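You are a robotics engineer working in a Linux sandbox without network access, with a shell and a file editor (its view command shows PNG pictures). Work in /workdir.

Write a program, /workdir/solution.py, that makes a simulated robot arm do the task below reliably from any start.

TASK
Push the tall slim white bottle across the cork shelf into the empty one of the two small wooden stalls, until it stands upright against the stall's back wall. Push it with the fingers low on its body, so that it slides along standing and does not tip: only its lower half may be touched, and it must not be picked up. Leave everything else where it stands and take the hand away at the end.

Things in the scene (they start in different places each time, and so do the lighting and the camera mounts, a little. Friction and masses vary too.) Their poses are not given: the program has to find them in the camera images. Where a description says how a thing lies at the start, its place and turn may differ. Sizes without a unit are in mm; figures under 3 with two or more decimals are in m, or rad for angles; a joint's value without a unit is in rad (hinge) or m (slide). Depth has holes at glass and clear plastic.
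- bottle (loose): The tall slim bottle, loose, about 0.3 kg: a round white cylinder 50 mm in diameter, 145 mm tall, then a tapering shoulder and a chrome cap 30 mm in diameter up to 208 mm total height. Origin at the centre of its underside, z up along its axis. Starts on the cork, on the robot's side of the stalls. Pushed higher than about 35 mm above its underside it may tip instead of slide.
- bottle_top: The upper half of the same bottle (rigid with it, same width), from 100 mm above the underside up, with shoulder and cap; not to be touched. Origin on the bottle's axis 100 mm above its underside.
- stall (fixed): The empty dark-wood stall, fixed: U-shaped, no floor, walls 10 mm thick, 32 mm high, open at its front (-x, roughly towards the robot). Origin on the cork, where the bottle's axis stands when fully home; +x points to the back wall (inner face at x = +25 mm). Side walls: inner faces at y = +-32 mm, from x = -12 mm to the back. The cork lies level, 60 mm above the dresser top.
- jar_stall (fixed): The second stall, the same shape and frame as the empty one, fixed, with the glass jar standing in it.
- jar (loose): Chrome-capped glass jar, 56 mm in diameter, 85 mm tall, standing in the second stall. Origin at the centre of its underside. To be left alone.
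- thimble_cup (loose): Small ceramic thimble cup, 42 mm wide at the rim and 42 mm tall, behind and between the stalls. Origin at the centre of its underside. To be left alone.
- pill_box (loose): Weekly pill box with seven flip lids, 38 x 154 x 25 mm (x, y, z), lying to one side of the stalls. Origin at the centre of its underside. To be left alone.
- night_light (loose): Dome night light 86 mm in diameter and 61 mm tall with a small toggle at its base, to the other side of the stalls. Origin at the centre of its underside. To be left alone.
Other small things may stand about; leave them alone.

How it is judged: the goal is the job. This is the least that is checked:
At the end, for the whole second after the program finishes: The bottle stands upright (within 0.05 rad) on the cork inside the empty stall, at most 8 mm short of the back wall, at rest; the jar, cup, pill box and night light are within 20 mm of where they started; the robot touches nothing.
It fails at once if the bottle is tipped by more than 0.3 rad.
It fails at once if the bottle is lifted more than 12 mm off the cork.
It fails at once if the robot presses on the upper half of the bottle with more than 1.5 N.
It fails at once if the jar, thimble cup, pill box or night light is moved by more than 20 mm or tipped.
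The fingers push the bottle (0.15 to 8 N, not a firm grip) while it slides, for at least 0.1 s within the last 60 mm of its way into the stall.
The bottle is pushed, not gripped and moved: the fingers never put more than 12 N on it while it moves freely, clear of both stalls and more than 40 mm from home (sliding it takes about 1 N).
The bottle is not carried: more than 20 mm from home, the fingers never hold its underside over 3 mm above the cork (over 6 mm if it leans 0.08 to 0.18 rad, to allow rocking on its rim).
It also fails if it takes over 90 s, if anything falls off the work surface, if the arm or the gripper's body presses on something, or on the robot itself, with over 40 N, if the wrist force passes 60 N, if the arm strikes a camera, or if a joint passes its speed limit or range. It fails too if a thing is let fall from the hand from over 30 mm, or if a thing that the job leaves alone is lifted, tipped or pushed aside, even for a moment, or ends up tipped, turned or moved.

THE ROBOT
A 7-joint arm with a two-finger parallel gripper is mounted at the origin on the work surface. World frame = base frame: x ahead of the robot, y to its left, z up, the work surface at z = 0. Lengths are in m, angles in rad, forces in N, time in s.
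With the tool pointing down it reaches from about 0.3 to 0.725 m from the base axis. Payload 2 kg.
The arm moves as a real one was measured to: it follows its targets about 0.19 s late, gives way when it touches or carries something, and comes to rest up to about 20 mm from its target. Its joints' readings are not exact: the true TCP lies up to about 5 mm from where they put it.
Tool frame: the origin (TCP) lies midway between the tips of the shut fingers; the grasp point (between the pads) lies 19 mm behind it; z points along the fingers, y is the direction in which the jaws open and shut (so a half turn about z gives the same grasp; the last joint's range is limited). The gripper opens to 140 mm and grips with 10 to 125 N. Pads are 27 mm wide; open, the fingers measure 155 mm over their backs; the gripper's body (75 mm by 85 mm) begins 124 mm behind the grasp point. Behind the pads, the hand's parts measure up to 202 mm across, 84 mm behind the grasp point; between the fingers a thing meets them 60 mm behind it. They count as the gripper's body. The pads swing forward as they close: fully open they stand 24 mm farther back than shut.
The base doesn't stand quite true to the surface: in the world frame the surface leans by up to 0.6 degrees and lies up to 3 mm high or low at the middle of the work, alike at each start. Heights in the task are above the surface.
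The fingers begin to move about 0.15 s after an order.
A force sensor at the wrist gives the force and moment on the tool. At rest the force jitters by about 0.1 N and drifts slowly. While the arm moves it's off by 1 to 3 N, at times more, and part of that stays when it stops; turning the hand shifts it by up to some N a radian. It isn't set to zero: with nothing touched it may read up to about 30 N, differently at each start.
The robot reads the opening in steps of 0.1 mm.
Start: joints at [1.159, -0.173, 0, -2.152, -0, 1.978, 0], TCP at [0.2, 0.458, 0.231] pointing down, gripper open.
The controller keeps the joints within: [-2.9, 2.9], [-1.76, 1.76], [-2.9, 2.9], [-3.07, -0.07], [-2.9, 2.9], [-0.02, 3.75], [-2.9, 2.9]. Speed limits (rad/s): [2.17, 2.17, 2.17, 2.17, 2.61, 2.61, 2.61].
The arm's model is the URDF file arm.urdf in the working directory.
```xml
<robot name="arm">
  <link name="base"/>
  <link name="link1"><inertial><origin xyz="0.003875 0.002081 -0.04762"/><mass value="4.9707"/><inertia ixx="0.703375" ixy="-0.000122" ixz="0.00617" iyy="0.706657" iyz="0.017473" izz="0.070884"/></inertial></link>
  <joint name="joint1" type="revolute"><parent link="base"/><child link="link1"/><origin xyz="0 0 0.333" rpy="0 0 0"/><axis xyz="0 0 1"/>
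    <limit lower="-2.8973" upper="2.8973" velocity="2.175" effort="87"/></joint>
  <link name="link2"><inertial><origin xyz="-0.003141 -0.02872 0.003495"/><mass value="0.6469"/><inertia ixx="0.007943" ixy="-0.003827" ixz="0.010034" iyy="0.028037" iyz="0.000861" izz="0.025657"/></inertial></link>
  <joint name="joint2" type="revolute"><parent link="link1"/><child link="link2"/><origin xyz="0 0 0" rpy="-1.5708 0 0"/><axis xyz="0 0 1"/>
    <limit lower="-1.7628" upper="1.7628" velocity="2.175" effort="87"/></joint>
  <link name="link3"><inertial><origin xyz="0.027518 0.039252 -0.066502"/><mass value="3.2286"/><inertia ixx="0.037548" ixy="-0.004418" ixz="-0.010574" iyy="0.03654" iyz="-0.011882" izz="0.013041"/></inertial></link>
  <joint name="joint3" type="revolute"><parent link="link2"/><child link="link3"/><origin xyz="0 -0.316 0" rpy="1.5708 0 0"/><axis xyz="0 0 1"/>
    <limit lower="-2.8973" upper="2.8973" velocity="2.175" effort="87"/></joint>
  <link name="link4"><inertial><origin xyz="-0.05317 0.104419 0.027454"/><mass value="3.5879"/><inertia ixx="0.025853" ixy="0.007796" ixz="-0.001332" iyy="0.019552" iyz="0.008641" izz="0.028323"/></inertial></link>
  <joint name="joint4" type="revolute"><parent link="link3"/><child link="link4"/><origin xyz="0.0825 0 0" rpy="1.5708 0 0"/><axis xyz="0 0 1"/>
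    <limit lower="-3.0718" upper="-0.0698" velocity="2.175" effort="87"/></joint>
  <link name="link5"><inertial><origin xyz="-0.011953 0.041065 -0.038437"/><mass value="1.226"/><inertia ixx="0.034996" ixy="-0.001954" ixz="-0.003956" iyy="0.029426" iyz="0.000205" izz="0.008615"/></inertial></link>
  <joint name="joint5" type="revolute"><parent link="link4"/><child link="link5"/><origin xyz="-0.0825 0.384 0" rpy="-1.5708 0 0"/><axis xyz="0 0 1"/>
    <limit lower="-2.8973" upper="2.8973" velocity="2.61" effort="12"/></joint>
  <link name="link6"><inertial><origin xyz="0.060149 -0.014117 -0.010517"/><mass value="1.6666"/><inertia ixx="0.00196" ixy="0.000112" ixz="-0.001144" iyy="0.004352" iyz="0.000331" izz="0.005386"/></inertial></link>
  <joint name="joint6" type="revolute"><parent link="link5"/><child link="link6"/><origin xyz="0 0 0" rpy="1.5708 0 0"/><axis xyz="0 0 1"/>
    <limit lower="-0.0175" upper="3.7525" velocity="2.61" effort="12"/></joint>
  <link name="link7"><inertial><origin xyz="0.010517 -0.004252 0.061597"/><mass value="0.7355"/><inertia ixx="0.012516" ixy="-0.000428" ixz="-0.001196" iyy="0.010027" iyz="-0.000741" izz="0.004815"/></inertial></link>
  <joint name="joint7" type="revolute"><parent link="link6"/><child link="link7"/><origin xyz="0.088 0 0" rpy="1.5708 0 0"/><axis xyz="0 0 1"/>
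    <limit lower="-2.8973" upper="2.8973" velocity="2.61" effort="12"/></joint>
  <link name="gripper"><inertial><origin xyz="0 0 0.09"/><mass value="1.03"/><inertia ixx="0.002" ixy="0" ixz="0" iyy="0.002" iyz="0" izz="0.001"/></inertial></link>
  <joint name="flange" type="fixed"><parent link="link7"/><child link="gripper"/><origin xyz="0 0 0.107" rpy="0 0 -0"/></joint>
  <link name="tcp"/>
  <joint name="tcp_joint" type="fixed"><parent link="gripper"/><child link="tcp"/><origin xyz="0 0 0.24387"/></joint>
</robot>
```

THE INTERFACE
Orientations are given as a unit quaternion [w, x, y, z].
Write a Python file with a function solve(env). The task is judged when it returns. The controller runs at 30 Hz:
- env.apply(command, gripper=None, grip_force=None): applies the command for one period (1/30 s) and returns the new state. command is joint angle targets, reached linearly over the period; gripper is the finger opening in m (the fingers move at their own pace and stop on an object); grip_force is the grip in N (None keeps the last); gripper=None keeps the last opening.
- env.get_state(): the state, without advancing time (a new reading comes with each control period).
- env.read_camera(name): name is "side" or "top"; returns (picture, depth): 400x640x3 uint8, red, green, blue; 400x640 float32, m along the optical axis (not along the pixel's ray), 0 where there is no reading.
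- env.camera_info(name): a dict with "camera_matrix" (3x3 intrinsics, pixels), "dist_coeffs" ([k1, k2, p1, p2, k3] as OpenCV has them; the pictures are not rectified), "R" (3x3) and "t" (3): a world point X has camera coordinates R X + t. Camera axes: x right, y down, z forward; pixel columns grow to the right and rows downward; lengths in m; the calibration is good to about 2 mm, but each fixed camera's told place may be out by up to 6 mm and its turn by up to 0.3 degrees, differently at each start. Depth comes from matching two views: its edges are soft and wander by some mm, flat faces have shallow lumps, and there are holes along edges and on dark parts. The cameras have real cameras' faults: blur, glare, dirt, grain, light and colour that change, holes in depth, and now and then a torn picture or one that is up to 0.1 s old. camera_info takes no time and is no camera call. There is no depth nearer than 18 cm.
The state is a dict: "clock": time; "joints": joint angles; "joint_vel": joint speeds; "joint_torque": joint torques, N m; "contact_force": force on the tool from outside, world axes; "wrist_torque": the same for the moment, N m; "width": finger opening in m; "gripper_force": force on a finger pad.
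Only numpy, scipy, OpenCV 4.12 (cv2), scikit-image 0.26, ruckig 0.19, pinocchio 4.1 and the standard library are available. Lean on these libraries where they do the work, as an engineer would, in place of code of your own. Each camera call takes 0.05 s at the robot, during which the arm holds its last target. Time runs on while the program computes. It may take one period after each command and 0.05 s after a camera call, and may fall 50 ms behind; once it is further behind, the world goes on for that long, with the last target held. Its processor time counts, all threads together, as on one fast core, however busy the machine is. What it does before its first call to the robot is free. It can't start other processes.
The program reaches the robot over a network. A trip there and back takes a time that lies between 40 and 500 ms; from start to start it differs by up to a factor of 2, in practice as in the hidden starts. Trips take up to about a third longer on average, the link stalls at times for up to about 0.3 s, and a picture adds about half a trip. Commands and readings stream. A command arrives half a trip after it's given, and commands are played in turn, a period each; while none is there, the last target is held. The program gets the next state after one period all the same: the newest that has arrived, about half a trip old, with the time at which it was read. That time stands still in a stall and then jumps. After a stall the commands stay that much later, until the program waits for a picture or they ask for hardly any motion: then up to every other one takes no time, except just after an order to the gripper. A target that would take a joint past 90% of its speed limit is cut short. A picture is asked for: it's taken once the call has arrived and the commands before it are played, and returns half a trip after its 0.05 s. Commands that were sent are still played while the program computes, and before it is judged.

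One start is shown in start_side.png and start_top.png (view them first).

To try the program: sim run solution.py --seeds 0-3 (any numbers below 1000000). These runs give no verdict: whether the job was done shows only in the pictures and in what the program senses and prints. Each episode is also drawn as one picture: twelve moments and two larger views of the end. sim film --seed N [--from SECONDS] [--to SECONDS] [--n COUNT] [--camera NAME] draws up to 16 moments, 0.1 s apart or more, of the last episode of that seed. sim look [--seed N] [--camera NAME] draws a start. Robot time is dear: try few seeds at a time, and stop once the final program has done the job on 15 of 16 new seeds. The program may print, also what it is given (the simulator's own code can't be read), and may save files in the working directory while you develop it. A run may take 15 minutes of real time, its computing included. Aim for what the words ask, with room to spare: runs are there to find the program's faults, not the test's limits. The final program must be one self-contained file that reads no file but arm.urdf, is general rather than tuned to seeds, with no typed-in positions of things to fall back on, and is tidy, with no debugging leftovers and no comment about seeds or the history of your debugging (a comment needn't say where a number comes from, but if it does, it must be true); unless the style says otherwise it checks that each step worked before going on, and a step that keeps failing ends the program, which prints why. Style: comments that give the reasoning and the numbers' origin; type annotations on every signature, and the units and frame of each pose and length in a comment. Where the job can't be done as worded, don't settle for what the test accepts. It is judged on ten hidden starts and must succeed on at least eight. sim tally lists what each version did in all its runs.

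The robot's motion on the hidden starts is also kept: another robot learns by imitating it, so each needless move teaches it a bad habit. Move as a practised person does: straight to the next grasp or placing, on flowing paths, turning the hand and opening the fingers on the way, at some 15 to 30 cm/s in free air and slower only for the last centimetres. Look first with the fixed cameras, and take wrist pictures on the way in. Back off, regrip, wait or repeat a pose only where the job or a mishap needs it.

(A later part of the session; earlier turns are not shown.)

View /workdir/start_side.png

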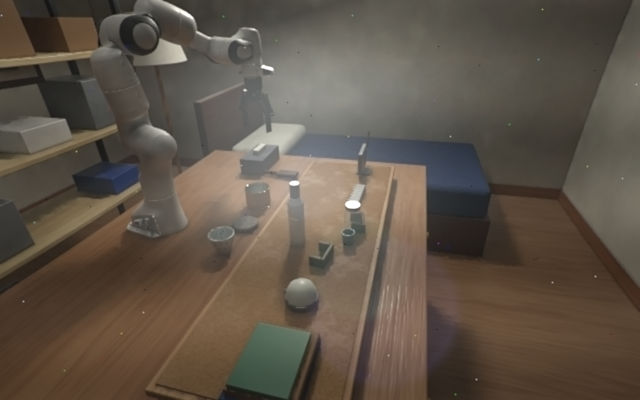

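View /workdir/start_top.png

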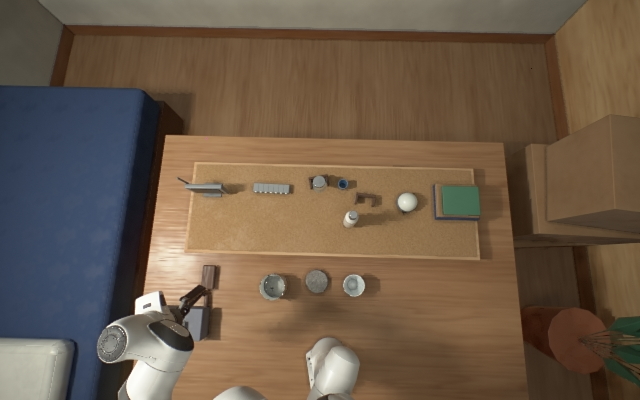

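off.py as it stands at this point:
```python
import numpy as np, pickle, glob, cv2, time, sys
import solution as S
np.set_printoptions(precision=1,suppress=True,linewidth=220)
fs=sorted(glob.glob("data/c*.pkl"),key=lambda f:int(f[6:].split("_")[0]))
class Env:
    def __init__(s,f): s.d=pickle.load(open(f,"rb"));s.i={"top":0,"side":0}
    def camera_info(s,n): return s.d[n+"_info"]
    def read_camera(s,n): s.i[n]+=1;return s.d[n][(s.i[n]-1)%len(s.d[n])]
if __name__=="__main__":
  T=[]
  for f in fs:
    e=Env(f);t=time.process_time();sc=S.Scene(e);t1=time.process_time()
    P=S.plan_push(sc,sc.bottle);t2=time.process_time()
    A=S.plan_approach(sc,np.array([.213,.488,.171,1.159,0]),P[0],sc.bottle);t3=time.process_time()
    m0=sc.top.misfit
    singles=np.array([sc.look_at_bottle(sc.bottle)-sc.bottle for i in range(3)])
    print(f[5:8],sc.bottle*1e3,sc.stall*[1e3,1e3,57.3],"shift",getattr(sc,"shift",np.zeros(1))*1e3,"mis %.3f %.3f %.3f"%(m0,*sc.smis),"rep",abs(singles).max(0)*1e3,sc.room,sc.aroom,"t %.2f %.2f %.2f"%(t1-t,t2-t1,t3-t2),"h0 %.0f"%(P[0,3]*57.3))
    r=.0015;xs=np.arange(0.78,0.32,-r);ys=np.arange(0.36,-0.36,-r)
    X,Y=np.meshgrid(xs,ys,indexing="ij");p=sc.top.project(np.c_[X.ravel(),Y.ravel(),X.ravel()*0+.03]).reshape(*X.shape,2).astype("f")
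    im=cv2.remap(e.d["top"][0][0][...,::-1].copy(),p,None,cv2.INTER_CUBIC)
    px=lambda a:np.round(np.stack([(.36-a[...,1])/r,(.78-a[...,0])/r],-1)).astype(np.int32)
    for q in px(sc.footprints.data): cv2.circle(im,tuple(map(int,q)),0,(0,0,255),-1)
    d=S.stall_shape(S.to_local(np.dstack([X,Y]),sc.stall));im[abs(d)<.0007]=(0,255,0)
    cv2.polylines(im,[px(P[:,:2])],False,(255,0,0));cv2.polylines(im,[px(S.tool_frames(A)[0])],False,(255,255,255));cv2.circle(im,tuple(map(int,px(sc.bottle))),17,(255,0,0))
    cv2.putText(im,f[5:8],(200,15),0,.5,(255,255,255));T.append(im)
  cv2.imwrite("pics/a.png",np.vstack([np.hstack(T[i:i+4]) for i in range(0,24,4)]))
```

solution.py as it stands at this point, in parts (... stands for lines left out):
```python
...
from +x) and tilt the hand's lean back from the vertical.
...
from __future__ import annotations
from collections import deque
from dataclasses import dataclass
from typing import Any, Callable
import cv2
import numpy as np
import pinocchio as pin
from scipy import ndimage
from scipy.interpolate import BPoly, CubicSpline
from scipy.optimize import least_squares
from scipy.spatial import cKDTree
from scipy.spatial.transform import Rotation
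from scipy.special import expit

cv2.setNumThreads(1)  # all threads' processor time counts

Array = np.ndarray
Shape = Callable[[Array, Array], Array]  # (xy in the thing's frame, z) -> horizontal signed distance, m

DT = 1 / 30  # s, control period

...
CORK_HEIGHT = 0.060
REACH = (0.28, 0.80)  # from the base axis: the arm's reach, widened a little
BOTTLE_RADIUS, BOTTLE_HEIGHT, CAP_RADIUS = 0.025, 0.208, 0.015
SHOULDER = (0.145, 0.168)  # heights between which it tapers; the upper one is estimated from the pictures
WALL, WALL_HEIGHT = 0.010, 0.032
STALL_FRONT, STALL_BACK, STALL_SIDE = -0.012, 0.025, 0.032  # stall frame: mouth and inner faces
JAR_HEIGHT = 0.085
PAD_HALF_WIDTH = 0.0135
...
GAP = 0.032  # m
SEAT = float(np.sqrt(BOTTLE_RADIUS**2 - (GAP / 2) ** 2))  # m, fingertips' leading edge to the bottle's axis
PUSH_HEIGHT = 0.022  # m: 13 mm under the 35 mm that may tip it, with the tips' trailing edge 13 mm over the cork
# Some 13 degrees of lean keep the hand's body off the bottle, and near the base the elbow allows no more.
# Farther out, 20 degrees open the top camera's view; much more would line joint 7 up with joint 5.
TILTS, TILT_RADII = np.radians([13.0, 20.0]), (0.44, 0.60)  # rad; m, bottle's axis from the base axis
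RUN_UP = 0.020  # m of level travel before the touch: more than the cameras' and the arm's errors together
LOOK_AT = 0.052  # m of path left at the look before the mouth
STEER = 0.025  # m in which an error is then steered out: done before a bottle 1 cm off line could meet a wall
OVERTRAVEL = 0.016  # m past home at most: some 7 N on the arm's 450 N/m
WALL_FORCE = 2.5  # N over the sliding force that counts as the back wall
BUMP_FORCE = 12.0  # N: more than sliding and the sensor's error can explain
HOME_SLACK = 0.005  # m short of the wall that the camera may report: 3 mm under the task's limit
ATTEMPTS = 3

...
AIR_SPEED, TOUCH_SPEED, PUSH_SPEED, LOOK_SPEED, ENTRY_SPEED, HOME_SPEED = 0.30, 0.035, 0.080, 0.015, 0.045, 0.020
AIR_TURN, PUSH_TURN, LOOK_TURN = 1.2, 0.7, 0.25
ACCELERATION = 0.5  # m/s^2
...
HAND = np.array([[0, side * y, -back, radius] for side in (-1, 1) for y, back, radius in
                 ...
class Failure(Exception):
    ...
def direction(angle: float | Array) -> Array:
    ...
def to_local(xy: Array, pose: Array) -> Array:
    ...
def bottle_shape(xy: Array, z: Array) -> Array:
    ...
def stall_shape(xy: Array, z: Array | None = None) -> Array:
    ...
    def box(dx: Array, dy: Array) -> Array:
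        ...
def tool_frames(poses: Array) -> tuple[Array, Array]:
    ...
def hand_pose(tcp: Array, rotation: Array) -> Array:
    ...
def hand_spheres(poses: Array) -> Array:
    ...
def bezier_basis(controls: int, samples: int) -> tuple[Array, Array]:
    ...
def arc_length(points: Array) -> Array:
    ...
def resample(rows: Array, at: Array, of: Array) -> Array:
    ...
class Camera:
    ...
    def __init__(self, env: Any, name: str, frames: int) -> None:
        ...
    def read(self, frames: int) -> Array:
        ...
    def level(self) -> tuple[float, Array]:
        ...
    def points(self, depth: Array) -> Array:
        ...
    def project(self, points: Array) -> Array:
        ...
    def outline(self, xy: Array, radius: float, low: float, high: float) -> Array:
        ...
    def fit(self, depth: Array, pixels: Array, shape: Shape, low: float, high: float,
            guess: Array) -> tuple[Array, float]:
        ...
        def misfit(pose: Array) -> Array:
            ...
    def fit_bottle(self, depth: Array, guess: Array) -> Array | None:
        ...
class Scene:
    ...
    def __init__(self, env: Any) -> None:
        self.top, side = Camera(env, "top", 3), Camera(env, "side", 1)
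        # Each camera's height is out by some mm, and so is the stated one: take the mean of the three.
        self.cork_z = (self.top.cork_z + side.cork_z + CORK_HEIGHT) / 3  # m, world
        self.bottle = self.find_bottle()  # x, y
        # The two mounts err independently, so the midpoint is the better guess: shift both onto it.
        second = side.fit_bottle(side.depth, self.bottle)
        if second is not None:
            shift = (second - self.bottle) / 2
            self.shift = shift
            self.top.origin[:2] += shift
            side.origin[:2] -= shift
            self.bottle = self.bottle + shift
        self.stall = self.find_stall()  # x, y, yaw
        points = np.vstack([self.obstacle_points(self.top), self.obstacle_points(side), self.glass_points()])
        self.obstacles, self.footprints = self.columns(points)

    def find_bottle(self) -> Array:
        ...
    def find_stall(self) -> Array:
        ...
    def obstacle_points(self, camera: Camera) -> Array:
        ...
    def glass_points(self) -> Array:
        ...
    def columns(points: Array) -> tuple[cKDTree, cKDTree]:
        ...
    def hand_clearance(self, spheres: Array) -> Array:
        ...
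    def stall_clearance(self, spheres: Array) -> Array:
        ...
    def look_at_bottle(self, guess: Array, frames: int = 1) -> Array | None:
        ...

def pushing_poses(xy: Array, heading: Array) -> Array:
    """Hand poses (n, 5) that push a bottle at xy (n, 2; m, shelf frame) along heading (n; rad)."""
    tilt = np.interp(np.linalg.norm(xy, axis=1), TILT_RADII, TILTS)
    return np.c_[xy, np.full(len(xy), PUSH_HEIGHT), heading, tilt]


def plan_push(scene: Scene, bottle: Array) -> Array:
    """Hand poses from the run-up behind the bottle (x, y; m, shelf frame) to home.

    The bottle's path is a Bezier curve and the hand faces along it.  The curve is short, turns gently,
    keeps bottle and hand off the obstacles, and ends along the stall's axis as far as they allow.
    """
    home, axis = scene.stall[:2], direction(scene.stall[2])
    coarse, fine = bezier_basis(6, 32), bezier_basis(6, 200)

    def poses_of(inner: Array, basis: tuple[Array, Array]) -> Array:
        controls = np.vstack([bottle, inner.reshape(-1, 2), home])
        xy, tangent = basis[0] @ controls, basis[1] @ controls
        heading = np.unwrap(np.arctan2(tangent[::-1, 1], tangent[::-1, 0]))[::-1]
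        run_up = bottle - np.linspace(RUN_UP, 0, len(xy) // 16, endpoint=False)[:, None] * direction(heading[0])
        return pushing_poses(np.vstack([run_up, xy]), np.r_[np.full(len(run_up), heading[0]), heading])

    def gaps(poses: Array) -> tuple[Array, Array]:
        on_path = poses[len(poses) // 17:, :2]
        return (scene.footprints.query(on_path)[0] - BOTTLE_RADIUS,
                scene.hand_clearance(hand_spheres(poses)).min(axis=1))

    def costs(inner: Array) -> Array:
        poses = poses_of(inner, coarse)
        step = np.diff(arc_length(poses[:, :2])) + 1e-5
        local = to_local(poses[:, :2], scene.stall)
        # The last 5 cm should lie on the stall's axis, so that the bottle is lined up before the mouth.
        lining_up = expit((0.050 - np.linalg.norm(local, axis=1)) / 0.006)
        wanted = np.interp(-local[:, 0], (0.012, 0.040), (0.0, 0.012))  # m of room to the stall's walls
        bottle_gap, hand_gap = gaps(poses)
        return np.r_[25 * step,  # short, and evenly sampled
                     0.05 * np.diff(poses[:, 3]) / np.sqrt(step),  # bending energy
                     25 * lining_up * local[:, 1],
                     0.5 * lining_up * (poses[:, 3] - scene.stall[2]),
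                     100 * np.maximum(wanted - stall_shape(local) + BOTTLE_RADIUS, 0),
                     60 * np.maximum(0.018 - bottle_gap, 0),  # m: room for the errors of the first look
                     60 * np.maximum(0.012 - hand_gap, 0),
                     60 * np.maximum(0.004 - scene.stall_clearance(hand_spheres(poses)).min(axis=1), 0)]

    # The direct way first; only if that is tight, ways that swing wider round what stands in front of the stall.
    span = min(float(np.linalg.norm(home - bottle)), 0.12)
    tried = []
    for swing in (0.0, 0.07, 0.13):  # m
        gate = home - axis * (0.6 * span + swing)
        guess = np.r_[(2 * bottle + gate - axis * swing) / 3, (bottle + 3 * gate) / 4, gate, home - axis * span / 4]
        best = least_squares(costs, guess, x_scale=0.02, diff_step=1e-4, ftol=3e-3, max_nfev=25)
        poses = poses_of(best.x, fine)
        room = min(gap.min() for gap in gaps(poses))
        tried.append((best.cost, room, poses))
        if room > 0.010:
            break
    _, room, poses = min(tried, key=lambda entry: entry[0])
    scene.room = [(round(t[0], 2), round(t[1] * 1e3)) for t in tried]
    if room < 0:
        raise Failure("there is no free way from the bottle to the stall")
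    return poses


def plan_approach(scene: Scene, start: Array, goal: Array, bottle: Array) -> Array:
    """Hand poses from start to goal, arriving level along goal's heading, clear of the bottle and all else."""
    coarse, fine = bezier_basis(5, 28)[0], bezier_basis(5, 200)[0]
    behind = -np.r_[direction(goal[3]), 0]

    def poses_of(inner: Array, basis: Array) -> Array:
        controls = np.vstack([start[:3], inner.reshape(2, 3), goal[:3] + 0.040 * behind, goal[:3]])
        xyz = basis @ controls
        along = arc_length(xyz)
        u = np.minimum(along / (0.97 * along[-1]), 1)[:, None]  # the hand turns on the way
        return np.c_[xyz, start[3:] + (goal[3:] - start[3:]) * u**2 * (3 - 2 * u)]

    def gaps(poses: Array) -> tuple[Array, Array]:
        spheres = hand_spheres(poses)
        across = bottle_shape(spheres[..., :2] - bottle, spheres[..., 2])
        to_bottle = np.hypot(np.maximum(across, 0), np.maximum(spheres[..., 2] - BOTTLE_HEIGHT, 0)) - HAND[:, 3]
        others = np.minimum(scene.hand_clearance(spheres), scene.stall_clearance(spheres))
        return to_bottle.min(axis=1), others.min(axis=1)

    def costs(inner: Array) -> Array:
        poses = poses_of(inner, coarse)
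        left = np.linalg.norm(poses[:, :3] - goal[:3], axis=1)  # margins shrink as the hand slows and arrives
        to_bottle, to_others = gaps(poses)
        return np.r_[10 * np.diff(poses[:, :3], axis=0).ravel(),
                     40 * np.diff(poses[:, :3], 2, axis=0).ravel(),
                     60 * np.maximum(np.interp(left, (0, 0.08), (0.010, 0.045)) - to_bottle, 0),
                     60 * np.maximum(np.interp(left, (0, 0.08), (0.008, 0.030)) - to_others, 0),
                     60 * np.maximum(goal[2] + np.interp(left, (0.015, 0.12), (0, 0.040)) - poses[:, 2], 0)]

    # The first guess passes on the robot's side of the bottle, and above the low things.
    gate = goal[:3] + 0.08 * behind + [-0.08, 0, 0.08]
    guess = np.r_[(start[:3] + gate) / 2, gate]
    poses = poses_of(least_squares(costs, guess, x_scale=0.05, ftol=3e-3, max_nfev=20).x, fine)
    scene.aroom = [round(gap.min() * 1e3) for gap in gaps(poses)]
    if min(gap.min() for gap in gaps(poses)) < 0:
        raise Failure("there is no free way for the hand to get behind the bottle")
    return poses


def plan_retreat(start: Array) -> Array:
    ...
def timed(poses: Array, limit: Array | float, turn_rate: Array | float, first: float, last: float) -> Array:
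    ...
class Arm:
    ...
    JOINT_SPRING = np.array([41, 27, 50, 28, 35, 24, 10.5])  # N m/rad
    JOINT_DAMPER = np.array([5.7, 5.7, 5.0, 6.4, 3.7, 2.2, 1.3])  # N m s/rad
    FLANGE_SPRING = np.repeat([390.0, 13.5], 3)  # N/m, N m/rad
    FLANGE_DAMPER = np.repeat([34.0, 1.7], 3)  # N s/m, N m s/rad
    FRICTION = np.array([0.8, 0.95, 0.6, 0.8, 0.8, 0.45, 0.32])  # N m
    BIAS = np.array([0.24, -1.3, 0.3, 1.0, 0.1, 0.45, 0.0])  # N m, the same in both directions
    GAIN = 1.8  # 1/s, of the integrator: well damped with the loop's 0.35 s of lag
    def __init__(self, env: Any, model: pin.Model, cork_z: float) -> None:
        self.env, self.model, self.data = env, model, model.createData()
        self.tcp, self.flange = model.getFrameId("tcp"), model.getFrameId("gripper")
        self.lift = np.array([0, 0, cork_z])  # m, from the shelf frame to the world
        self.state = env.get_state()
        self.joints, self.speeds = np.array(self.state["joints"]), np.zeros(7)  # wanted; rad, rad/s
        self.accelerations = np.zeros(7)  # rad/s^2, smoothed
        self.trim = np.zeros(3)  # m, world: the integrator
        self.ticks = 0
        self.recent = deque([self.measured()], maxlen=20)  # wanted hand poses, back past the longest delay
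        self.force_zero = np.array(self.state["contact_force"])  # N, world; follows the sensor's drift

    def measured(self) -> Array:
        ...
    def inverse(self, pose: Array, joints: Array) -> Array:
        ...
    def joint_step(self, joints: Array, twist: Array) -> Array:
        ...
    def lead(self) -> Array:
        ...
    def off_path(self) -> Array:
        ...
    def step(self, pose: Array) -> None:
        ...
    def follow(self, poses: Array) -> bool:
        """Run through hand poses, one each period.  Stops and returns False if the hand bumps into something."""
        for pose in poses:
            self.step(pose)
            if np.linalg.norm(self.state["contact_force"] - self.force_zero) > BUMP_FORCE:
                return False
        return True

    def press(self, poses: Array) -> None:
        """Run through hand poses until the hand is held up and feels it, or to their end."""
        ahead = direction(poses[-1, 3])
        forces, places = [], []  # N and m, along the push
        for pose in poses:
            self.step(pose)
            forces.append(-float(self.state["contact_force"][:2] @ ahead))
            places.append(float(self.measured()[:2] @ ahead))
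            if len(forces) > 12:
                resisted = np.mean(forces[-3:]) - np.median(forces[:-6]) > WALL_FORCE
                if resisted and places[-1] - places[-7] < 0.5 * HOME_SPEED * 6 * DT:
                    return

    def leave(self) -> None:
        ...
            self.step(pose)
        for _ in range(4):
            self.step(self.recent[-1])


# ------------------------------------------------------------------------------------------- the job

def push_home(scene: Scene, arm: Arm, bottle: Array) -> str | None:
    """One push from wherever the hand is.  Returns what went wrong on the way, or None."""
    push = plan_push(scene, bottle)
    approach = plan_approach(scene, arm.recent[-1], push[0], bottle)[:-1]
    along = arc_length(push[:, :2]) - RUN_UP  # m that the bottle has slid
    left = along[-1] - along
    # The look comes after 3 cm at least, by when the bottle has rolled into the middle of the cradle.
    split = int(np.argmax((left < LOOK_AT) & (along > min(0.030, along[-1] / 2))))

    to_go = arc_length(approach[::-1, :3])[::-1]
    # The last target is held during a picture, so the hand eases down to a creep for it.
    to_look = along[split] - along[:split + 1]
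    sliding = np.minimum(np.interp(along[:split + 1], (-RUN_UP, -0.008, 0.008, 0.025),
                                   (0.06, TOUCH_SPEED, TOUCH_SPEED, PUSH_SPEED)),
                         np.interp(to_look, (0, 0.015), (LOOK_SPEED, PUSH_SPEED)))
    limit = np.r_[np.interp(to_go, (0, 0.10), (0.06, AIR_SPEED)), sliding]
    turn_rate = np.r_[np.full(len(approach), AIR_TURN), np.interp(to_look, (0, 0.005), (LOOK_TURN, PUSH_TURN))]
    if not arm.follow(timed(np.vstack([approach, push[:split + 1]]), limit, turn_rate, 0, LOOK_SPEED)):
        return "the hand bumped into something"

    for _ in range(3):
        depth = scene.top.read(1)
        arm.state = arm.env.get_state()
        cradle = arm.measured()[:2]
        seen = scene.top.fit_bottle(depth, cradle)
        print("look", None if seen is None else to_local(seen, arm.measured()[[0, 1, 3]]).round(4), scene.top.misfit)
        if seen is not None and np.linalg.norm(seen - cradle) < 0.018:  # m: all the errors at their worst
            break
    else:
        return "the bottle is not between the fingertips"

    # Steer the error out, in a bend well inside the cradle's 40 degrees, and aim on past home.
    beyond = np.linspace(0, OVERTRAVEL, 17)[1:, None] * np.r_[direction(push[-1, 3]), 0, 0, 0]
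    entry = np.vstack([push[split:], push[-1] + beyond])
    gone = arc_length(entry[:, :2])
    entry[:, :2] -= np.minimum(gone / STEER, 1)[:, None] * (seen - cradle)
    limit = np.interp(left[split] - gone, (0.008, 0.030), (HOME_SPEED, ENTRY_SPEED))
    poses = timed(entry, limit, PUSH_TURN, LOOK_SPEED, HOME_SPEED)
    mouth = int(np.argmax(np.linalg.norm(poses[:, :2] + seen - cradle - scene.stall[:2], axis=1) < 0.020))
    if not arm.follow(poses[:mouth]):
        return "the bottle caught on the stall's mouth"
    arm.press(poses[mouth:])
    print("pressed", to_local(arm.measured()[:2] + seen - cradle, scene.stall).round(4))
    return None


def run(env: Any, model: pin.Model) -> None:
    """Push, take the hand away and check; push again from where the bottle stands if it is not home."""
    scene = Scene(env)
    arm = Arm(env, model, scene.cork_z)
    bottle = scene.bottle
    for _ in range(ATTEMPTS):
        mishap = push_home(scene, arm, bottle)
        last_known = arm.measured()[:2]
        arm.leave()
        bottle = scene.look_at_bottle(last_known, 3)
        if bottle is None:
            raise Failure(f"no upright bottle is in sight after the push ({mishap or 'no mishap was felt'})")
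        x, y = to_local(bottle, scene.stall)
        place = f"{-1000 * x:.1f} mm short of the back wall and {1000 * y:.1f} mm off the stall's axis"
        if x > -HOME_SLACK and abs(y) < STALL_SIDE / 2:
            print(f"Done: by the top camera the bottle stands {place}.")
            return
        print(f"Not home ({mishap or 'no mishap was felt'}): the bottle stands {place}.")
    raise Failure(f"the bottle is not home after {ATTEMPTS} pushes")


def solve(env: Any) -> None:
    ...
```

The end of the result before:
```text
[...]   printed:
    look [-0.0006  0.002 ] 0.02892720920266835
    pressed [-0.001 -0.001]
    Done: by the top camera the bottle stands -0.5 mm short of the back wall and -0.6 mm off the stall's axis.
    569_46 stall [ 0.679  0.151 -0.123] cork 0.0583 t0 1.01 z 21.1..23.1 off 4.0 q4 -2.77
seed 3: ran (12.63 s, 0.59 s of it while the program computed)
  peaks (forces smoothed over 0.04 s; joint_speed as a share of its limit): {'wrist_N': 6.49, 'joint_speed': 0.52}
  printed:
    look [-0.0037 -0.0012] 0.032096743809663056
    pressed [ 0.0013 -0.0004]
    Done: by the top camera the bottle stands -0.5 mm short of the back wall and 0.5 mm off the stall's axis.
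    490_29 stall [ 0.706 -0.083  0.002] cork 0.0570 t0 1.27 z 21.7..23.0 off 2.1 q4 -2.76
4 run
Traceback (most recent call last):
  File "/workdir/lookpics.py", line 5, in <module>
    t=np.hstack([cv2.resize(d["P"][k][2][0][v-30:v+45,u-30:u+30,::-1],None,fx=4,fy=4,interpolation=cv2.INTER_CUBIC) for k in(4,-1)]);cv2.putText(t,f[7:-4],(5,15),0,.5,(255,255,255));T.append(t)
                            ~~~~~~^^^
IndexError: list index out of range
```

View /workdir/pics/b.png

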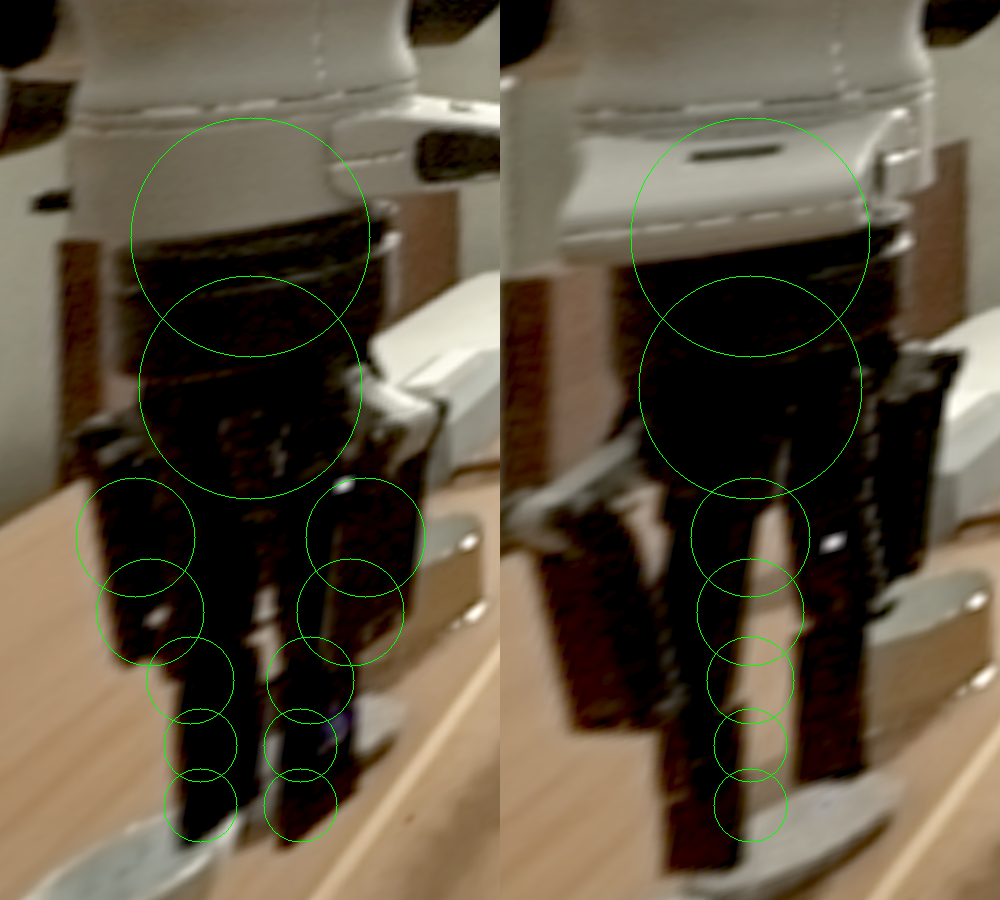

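```bash
cd /workdir; python3 - <<'E'
s=open("solution.py").read()
def R(a,b):
    global s
    assert a in s,a
    s=s.replace(a,b)
def between(a,b,new):
    R(s[s.index(a):s.index(b)],new)
R("from scipy.special import expit\n","from scipy.special import expit\nfrom skimage.graph import route_through_array\n")
between("def plan_push(","def plan_approach(",'''def rough_way(scene: Scene, bottle: Array) -> Array:
    """Points (n, 2; m, shelf frame) from the bottle to home, by a grid search that settles which side of what."""
    cell, home = 0.004, scene.stall[:2]  # m
    corner = np.minimum(bottle, home) - 0.12  # m: room to go round the largest thing
    shape = np.ceil((np.abs(bottle - home) + 0.24) / cell).astype(int)
    grid = corner + np.moveaxis(np.indices(shape), 0, -1) * cell
    gap = np.minimum(scene.footprints.query(grid, distance_upper_bound=0.08)[0],
                     stall_shape(to_local(grid, scene.stall))) - BOTTLE_RADIUS
    cost = 1 + (np.maximum(0.030 - gap, 0) / 0.012) ** 2 + 1000 * (gap < 0)
    ends = np.round((np.array([bottle, home]) - corner) / cell).astype(int)
    cells, _ = route_through_array(cost, *ends)
    return np.vstack([bottle, corner + np.array(cells)[1:-1] * cell, home])


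def plan_push(scene: Scene, bottle: Array) -> tuple[Array, float]:
    """Hand poses from the run-up behind the bottle (x, y; m, shelf frame) to home, and their least room (m).

    The bottle's path is a Bezier curve and the hand faces along it.  The curve is short, turns gently,
    keeps bottle and hand off the obstacles, and ends along the stall's axis as far as they allow.
    """
    home = scene.stall[:2]
    coarse, fine = bezier_basis(6, 32), bezier_basis(6, 192)

    def poses_of(inner: Array, basis: tuple[Array, Array]) -> Array:
        controls = np.vstack([bottle, inner.reshape(-1, 2), home])
        xy, tangent = basis[0] @ controls, basis[1] @ controls
        heading = np.unwrap(np.arctan2(tangent[::-1, 1], tangent[::-1, 0]))[::-1]
        run_up = bottle - np.linspace(RUN_UP, 0, len(xy) // 16, endpoint=False)[:, None] * direction(heading[0])
        return pushing_poses(np.vstack([run_up, xy]), np.r_[np.full(len(run_up), heading[0]), heading])

    def gaps(poses: Array) -> tuple[Array, Array, Array]:
        spheres, sliding = hand_spheres(poses), poses[len(poses) // 17:, :2]  # the bottle is not on the run-up
        return (scene.footprints.query(sliding)[0] - BOTTLE_RADIUS, scene.hand_clearance(spheres).min(axis=1),
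                scene.stall_clearance(spheres).min(axis=1))

    def costs(inner: Array) -> Array:
        poses = poses_of(inner, coarse)
        step = np.diff(arc_length(poses[:, :2])) + 1e-5
        local = to_local(poses[:, :2], scene.stall)
        # The last 5 cm should lie on the stall's axis, so that the bottle is lined up before the mouth.
        lining_up = expit((0.050 - np.linalg.norm(local, axis=1)) / 0.006)
        wall_room = np.interp(-local[:, 0], (0.012, 0.040), (0.0, 0.012))  # m; inside there are only 7 mm
        bottle_gap, hand_gap, hand_to_stall = gaps(poses)
        return np.r_[25 * step,  # short, and evenly sampled
                     0.05 * np.diff(poses[:, 3]) / np.sqrt(step),  # bending energy
                     25 * lining_up * local[:, 1],
                     0.5 * lining_up * (poses[:, 3] - scene.stall[2]),
                     100 * np.maximum(wall_room + BOTTLE_RADIUS - stall_shape(local), 0),
                     80 * np.maximum(0.018 - bottle_gap, 0),  # m: room for the errors of the first look
                     80 * np.maximum(0.015 - hand_gap, 0),
                     80 * np.maximum(0.004 - hand_to_stall, 0)]

    way = rough_way(scene, bottle)
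    along = arc_length(way)
    way = resample(way, np.linspace(0, along[-1], 32), along) - coarse[0][:, [0, -1]] @ [bottle, home]
    guess = np.linalg.lstsq(coarse[0][:, 1:-1], way, rcond=None)[0].ravel()
    poses = poses_of(least_squares(costs, guess, x_scale=0.02, diff_step=1e-4, ftol=1e-3, max_nfev=40).x, fine)
    room = float(min(gap.min() for gap in gaps(poses)[:2]))
    if room < 0:
        raise Failure("there is no free way from the bottle to the stall")
    return poses, room


''')
between("def push_home(","def run(",'''def locate_in_cradle(scene: Scene, arm: Arm) -> Array | None:
    """Where the cameras see the bottle less where the joint readings put it (x, y; m), or None if it has strayed."""
    for camera in (scene.top, scene.top, scene.side):  # the later ones in case of a torn or hidden view
        depth = camera.read(1)
        arm.state = arm.env.get_state()
        cradle = arm.measured()[:2]
        seen = camera.fit_bottle(depth, cradle)
        print("look", camera.name, None if seen is None else to_local(seen, arm.measured()[[0, 1, 3]]).round(4), camera.misfit)
        if seen is not None and np.linalg.norm(seen - cradle) < 0.020:  # m: cameras and arm at their worst
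            return seen - cradle
    return None


def push_home(scene: Scene, arm: Arm, bottle: Array) -> str | None:
    """One push, from wherever the hand is, of the bottle at x, y (m, shelf frame).  Returns any mishap."""
    push, room = plan_push(scene, bottle)
    approach = plan_approach(scene, arm.recent[-1] + np.r_[arm.error, 0, 0, 0], push[0], bottle)[:-1]
    beyond = push[-1] + np.linspace(0, OVERTRAVEL, 17)[1:, None] * np.r_[direction(push[-1, 3]), 0, 0, 0]
    route = np.vstack([approach, push, beyond])
    route[:, :2] -= arm.error
    slid = arc_length(route[:, :3])
    slid -= slid[len(approach)] + RUN_UP  # m that the bottle has moved; negative before the touch
    left = slid[-1] - OVERTRAVEL - slid  # m to home

    # Look before the mouth, once the bottle has rolled into the middle of the cradle; on a tight way, early too.
    seated = int(np.argmax(slid > SEATED_AFTER))
    looks = [max(seated, int(np.argmax(left < LOOK_AT)))] if seated and left[seated] > STEER else []
    if room < TIGHT and looks and slid[looks[0]] - slid[seated] > STEER:
        looks.insert(0, seated)

    limit = np.interp(slid, (-RUN_UP - 0.10, -RUN_UP, -0.008, 0.008, 0.025),
                      (AIR_SPEED, 0.06, TOUCH_SPEED, TOUCH_SPEED, PUSH_SPEED))
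    limit = np.minimum(limit, np.interp(left, (0.008, 0.030, 0.200), (HOME_SPEED, ENTRY_SPEED, AIR_SPEED)))
    turn_rate = np.where(slid < -RUN_UP, AIR_TURN, PUSH_TURN)
    for look in looks:  # the last target is held during a picture, so the hand eases down to a creep for it
        apart = np.abs(slid - slid[look])
        limit = np.minimum(limit, LOOK_SPEED + 4 * apart)
        turn_rate = np.minimum(turn_rate, LOOK_TURN + 90 * apart)

    start, speed = 0, 0.0
    for look in looks:
        leg = slice(start, look + 1)
        if not arm.follow(timed(route[leg], limit[leg], turn_rate[leg], speed, LOOK_SPEED)):
            return "the hand bumped into something"
        error = locate_in_cradle(scene, arm)
        if error is None:
            return "the bottle was not between the fingertips"
        route[look:, :2] -= np.minimum((slid[look:] - slid[look]) / STEER, 1)[:, None] * (error - arm.error)
        arm.error, start, speed = error, look, LOOK_SPEED

    poses = timed(route[start:], limit[start:], turn_rate[start:], speed, HOME_SPEED)
    mouth = int(np.argmax(np.linalg.norm(poses[:, :2] + arm.error - scene.stall[:2], axis=1) < 0.020))
    if not arm.follow(poses[:mouth]):
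        return "the hand bumped into something"
    felt = arm.press(poses[mouth:])
    print("pressed", felt, to_local(arm.measured()[:2] + arm.error, scene.stall).round(4), "room %.4f" % room)
    return None if felt else "the back wall was not felt"


''')
R("STEER = 0.025","SEATED_AFTER = 0.030  # m of sliding, by when the cradle has centred the bottle\nTIGHT = 0.015  # m of room to the obstacles below which the first look's errors are too large a risk\nSTEER = 0.025")
R("self.top, side = Camera(env, \"top\", 3), Camera(env, \"side\", 1)","self.top, self.side = Camera(env, \"top\", 3), Camera(env, \"side\", 1)")
R("+ side.cork_z","+ self.side.cork_z");R("side.fit_bottle(side.depth","self.side.fit_bottle(self.side.depth");R("            side.origin","            self.side.origin");R("obstacle_points(side)","obstacle_points(self.side)")
R("        self.ticks = 0\n","        self.error = np.zeros(2)  # m, x and y: the cradle by the cameras less by the joint readings\n        self.ticks = 0\n")
R('''    def press(self, poses: Array) -> None:
        """Run through hand poses until the hand is held up and feels it, or to their end."""''','''    def press(self, poses: Array) -> bool:
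        """Run through hand poses until the hand is held up and feels it.  Returns whether that happened."""''')
R("""6 * DT:
                    return
""","""6 * DT:
                    return True
        return False
""")
R("last_known = arm.measured()[:2]","last_known = arm.measured()[:2] + arm.error")
open("solution.py","w").write(s)
o=open("off.py").read().replace("P=S.plan_push(sc,sc.bottle)","P,room=S.plan_push(sc,sc.bottle)").replace("sc.room",'"room %.0f"%(room*1e3)')
open("off.py","w").write(o)
E
rm data/r_57[2-6]_-6*; OMP_NUM_THREADS=1 OPENBLAS_NUM_THREADS=1 python3 off.py | sed 's/shift.*rep/ /'
```

View /workdir/pics/a.png

```text
c0_ [570.2  46.6] [679.6 149.9  -7.1]   [1.3 1.1] room 32 [18, 32] t 1.32 0.18 0.15 h0 73
c1_ [574.  -65.6] [674.3 108.8 -10.2]   [0.9 1. ] room 8 [18, 32] t 1.25 0.44 0.12 h0 100
c2_ [491.6  26.3] [706.9 -85.   -1.3]   [1.4 0.9] room 32 [18, 32] t 1.13 0.09 0.05 h0 -37
c3_ [550.8  59.5] [ 625.2 -102.3    9.5]   [1.4 0.8] room 15 [18, 16] t 0.85 0.13 0.05 h0 -78
c4_ [514.3  37. ] [ 673.7 -109.    -5.6]   [1.3 0.8] room 32 [18, 32] t 0.75 0.08 0.04 h0 -60
c5_ [571.5  39.2] [677.7  64.2  -8.5]   [0.7 0.2] room 32 [18, 32] t 0.92 0.06 0.03 h0 41
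c6_ [487. -94.] [676.4 149.6   5.7]   [0.9 0.1] room 32 [18, 32] t 0.77 0.17 0.09 h0 64
c7_ [494.5  79.4] [662.8 151.1  -1.7]   [1.6 1.9] room 32 [18, 32] t 1.02 0.18 0.03 h0 36
c8_ [534.4 -46.3] [651.1 -50.4  -4.7]   [0.9 0.8] room 32 [18, 32] t 0.82 0.07 0.05 h0 2
c9_ [536.5  13. ] [649.9 -34.9   4.3]   [0.8 1.6] room 32 [18, 32] t 0.82 0.07 0.03 h0 -50
c10 [464.4 -75.5] [ 690.3 -122.7   -9.1]   [0.7 0.7] room 32 [18, 32] t 1.17 0.21 0.08 h0 -15
c11 [509.9  -0.4] [683.3 -96.7  -4.6]   [1.  0.5] room 32 [18, 32] t 1.33 0.18 0.10 h0 -42
c12 [501.2   0.6] [656.3  97.   -8.8]   [1.2 1.1] room 32 [18, 32] t 1.28 0.21 0.13 h0 53
c13 [581.3 -46.1] [694.6  69.5 -10.1]   [0.8 0.4] room 15 [18, 15] t 1.20 0.23 0.19 h0 68
c14 [581.2  20.5] [647.4 -62.6   6.3]   [2.3 2.6] room 2 [18, 18] t 1.18 0.42 0.11 h0 -77
c15 [542.6 -20.2] [629.  -76.6  -1.9]   [2.1 0.6] room 32 [18, 32] t 0.77 0.13 0.06 h0 -74
c16 [469.4  90.5] [688.1 111.3  -4.8]   [0.8 0.8] room 32 [18, 32] t 0.80 0.12 0.04 h0 12
c17 [498.3  53.1] [660.8  88.  -11.3]   [1.6 0.1] room 32 [18, 32] t 1.13 0.20 0.08 h0 27
c18 [561.7  23.7] [ 677.7 -137.6   -9.8]   [1.4 0.5] room 32 [18, 32] t 1.12 0.17 0.08 h0 -73
c19 [592.9  42.8] [ 658.5 -112.9   -9.5]   [0.5 1.4] room 31 [18, 32] t 1.47 0.15 0.08 h0 -96
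c20 [561.4 -54.3] [653.6 132.2 -10.6]   [1.  0.3] room 14 [18, 26] t 1.24 0.53 0.17 h0 67
c21 [529.3 -44.3] [ 653.  -119.9   -2. ]   [2.2 0.8] room 32 [18, 32] t 0.88 0.07 0.04 h0 -55
c22 [548.9  16.8] [691.3 -72.9   4.4]   [1.6 1.1] room 32 [18, 32] t 1.02 0.11 0.04 h0 -54
c23 [467.4 -51.8] [667.1  94.9  -9.5]   [0.4 0.3] room 32 [18, 32] t 1.01 0.23 0.06 h0 52
```

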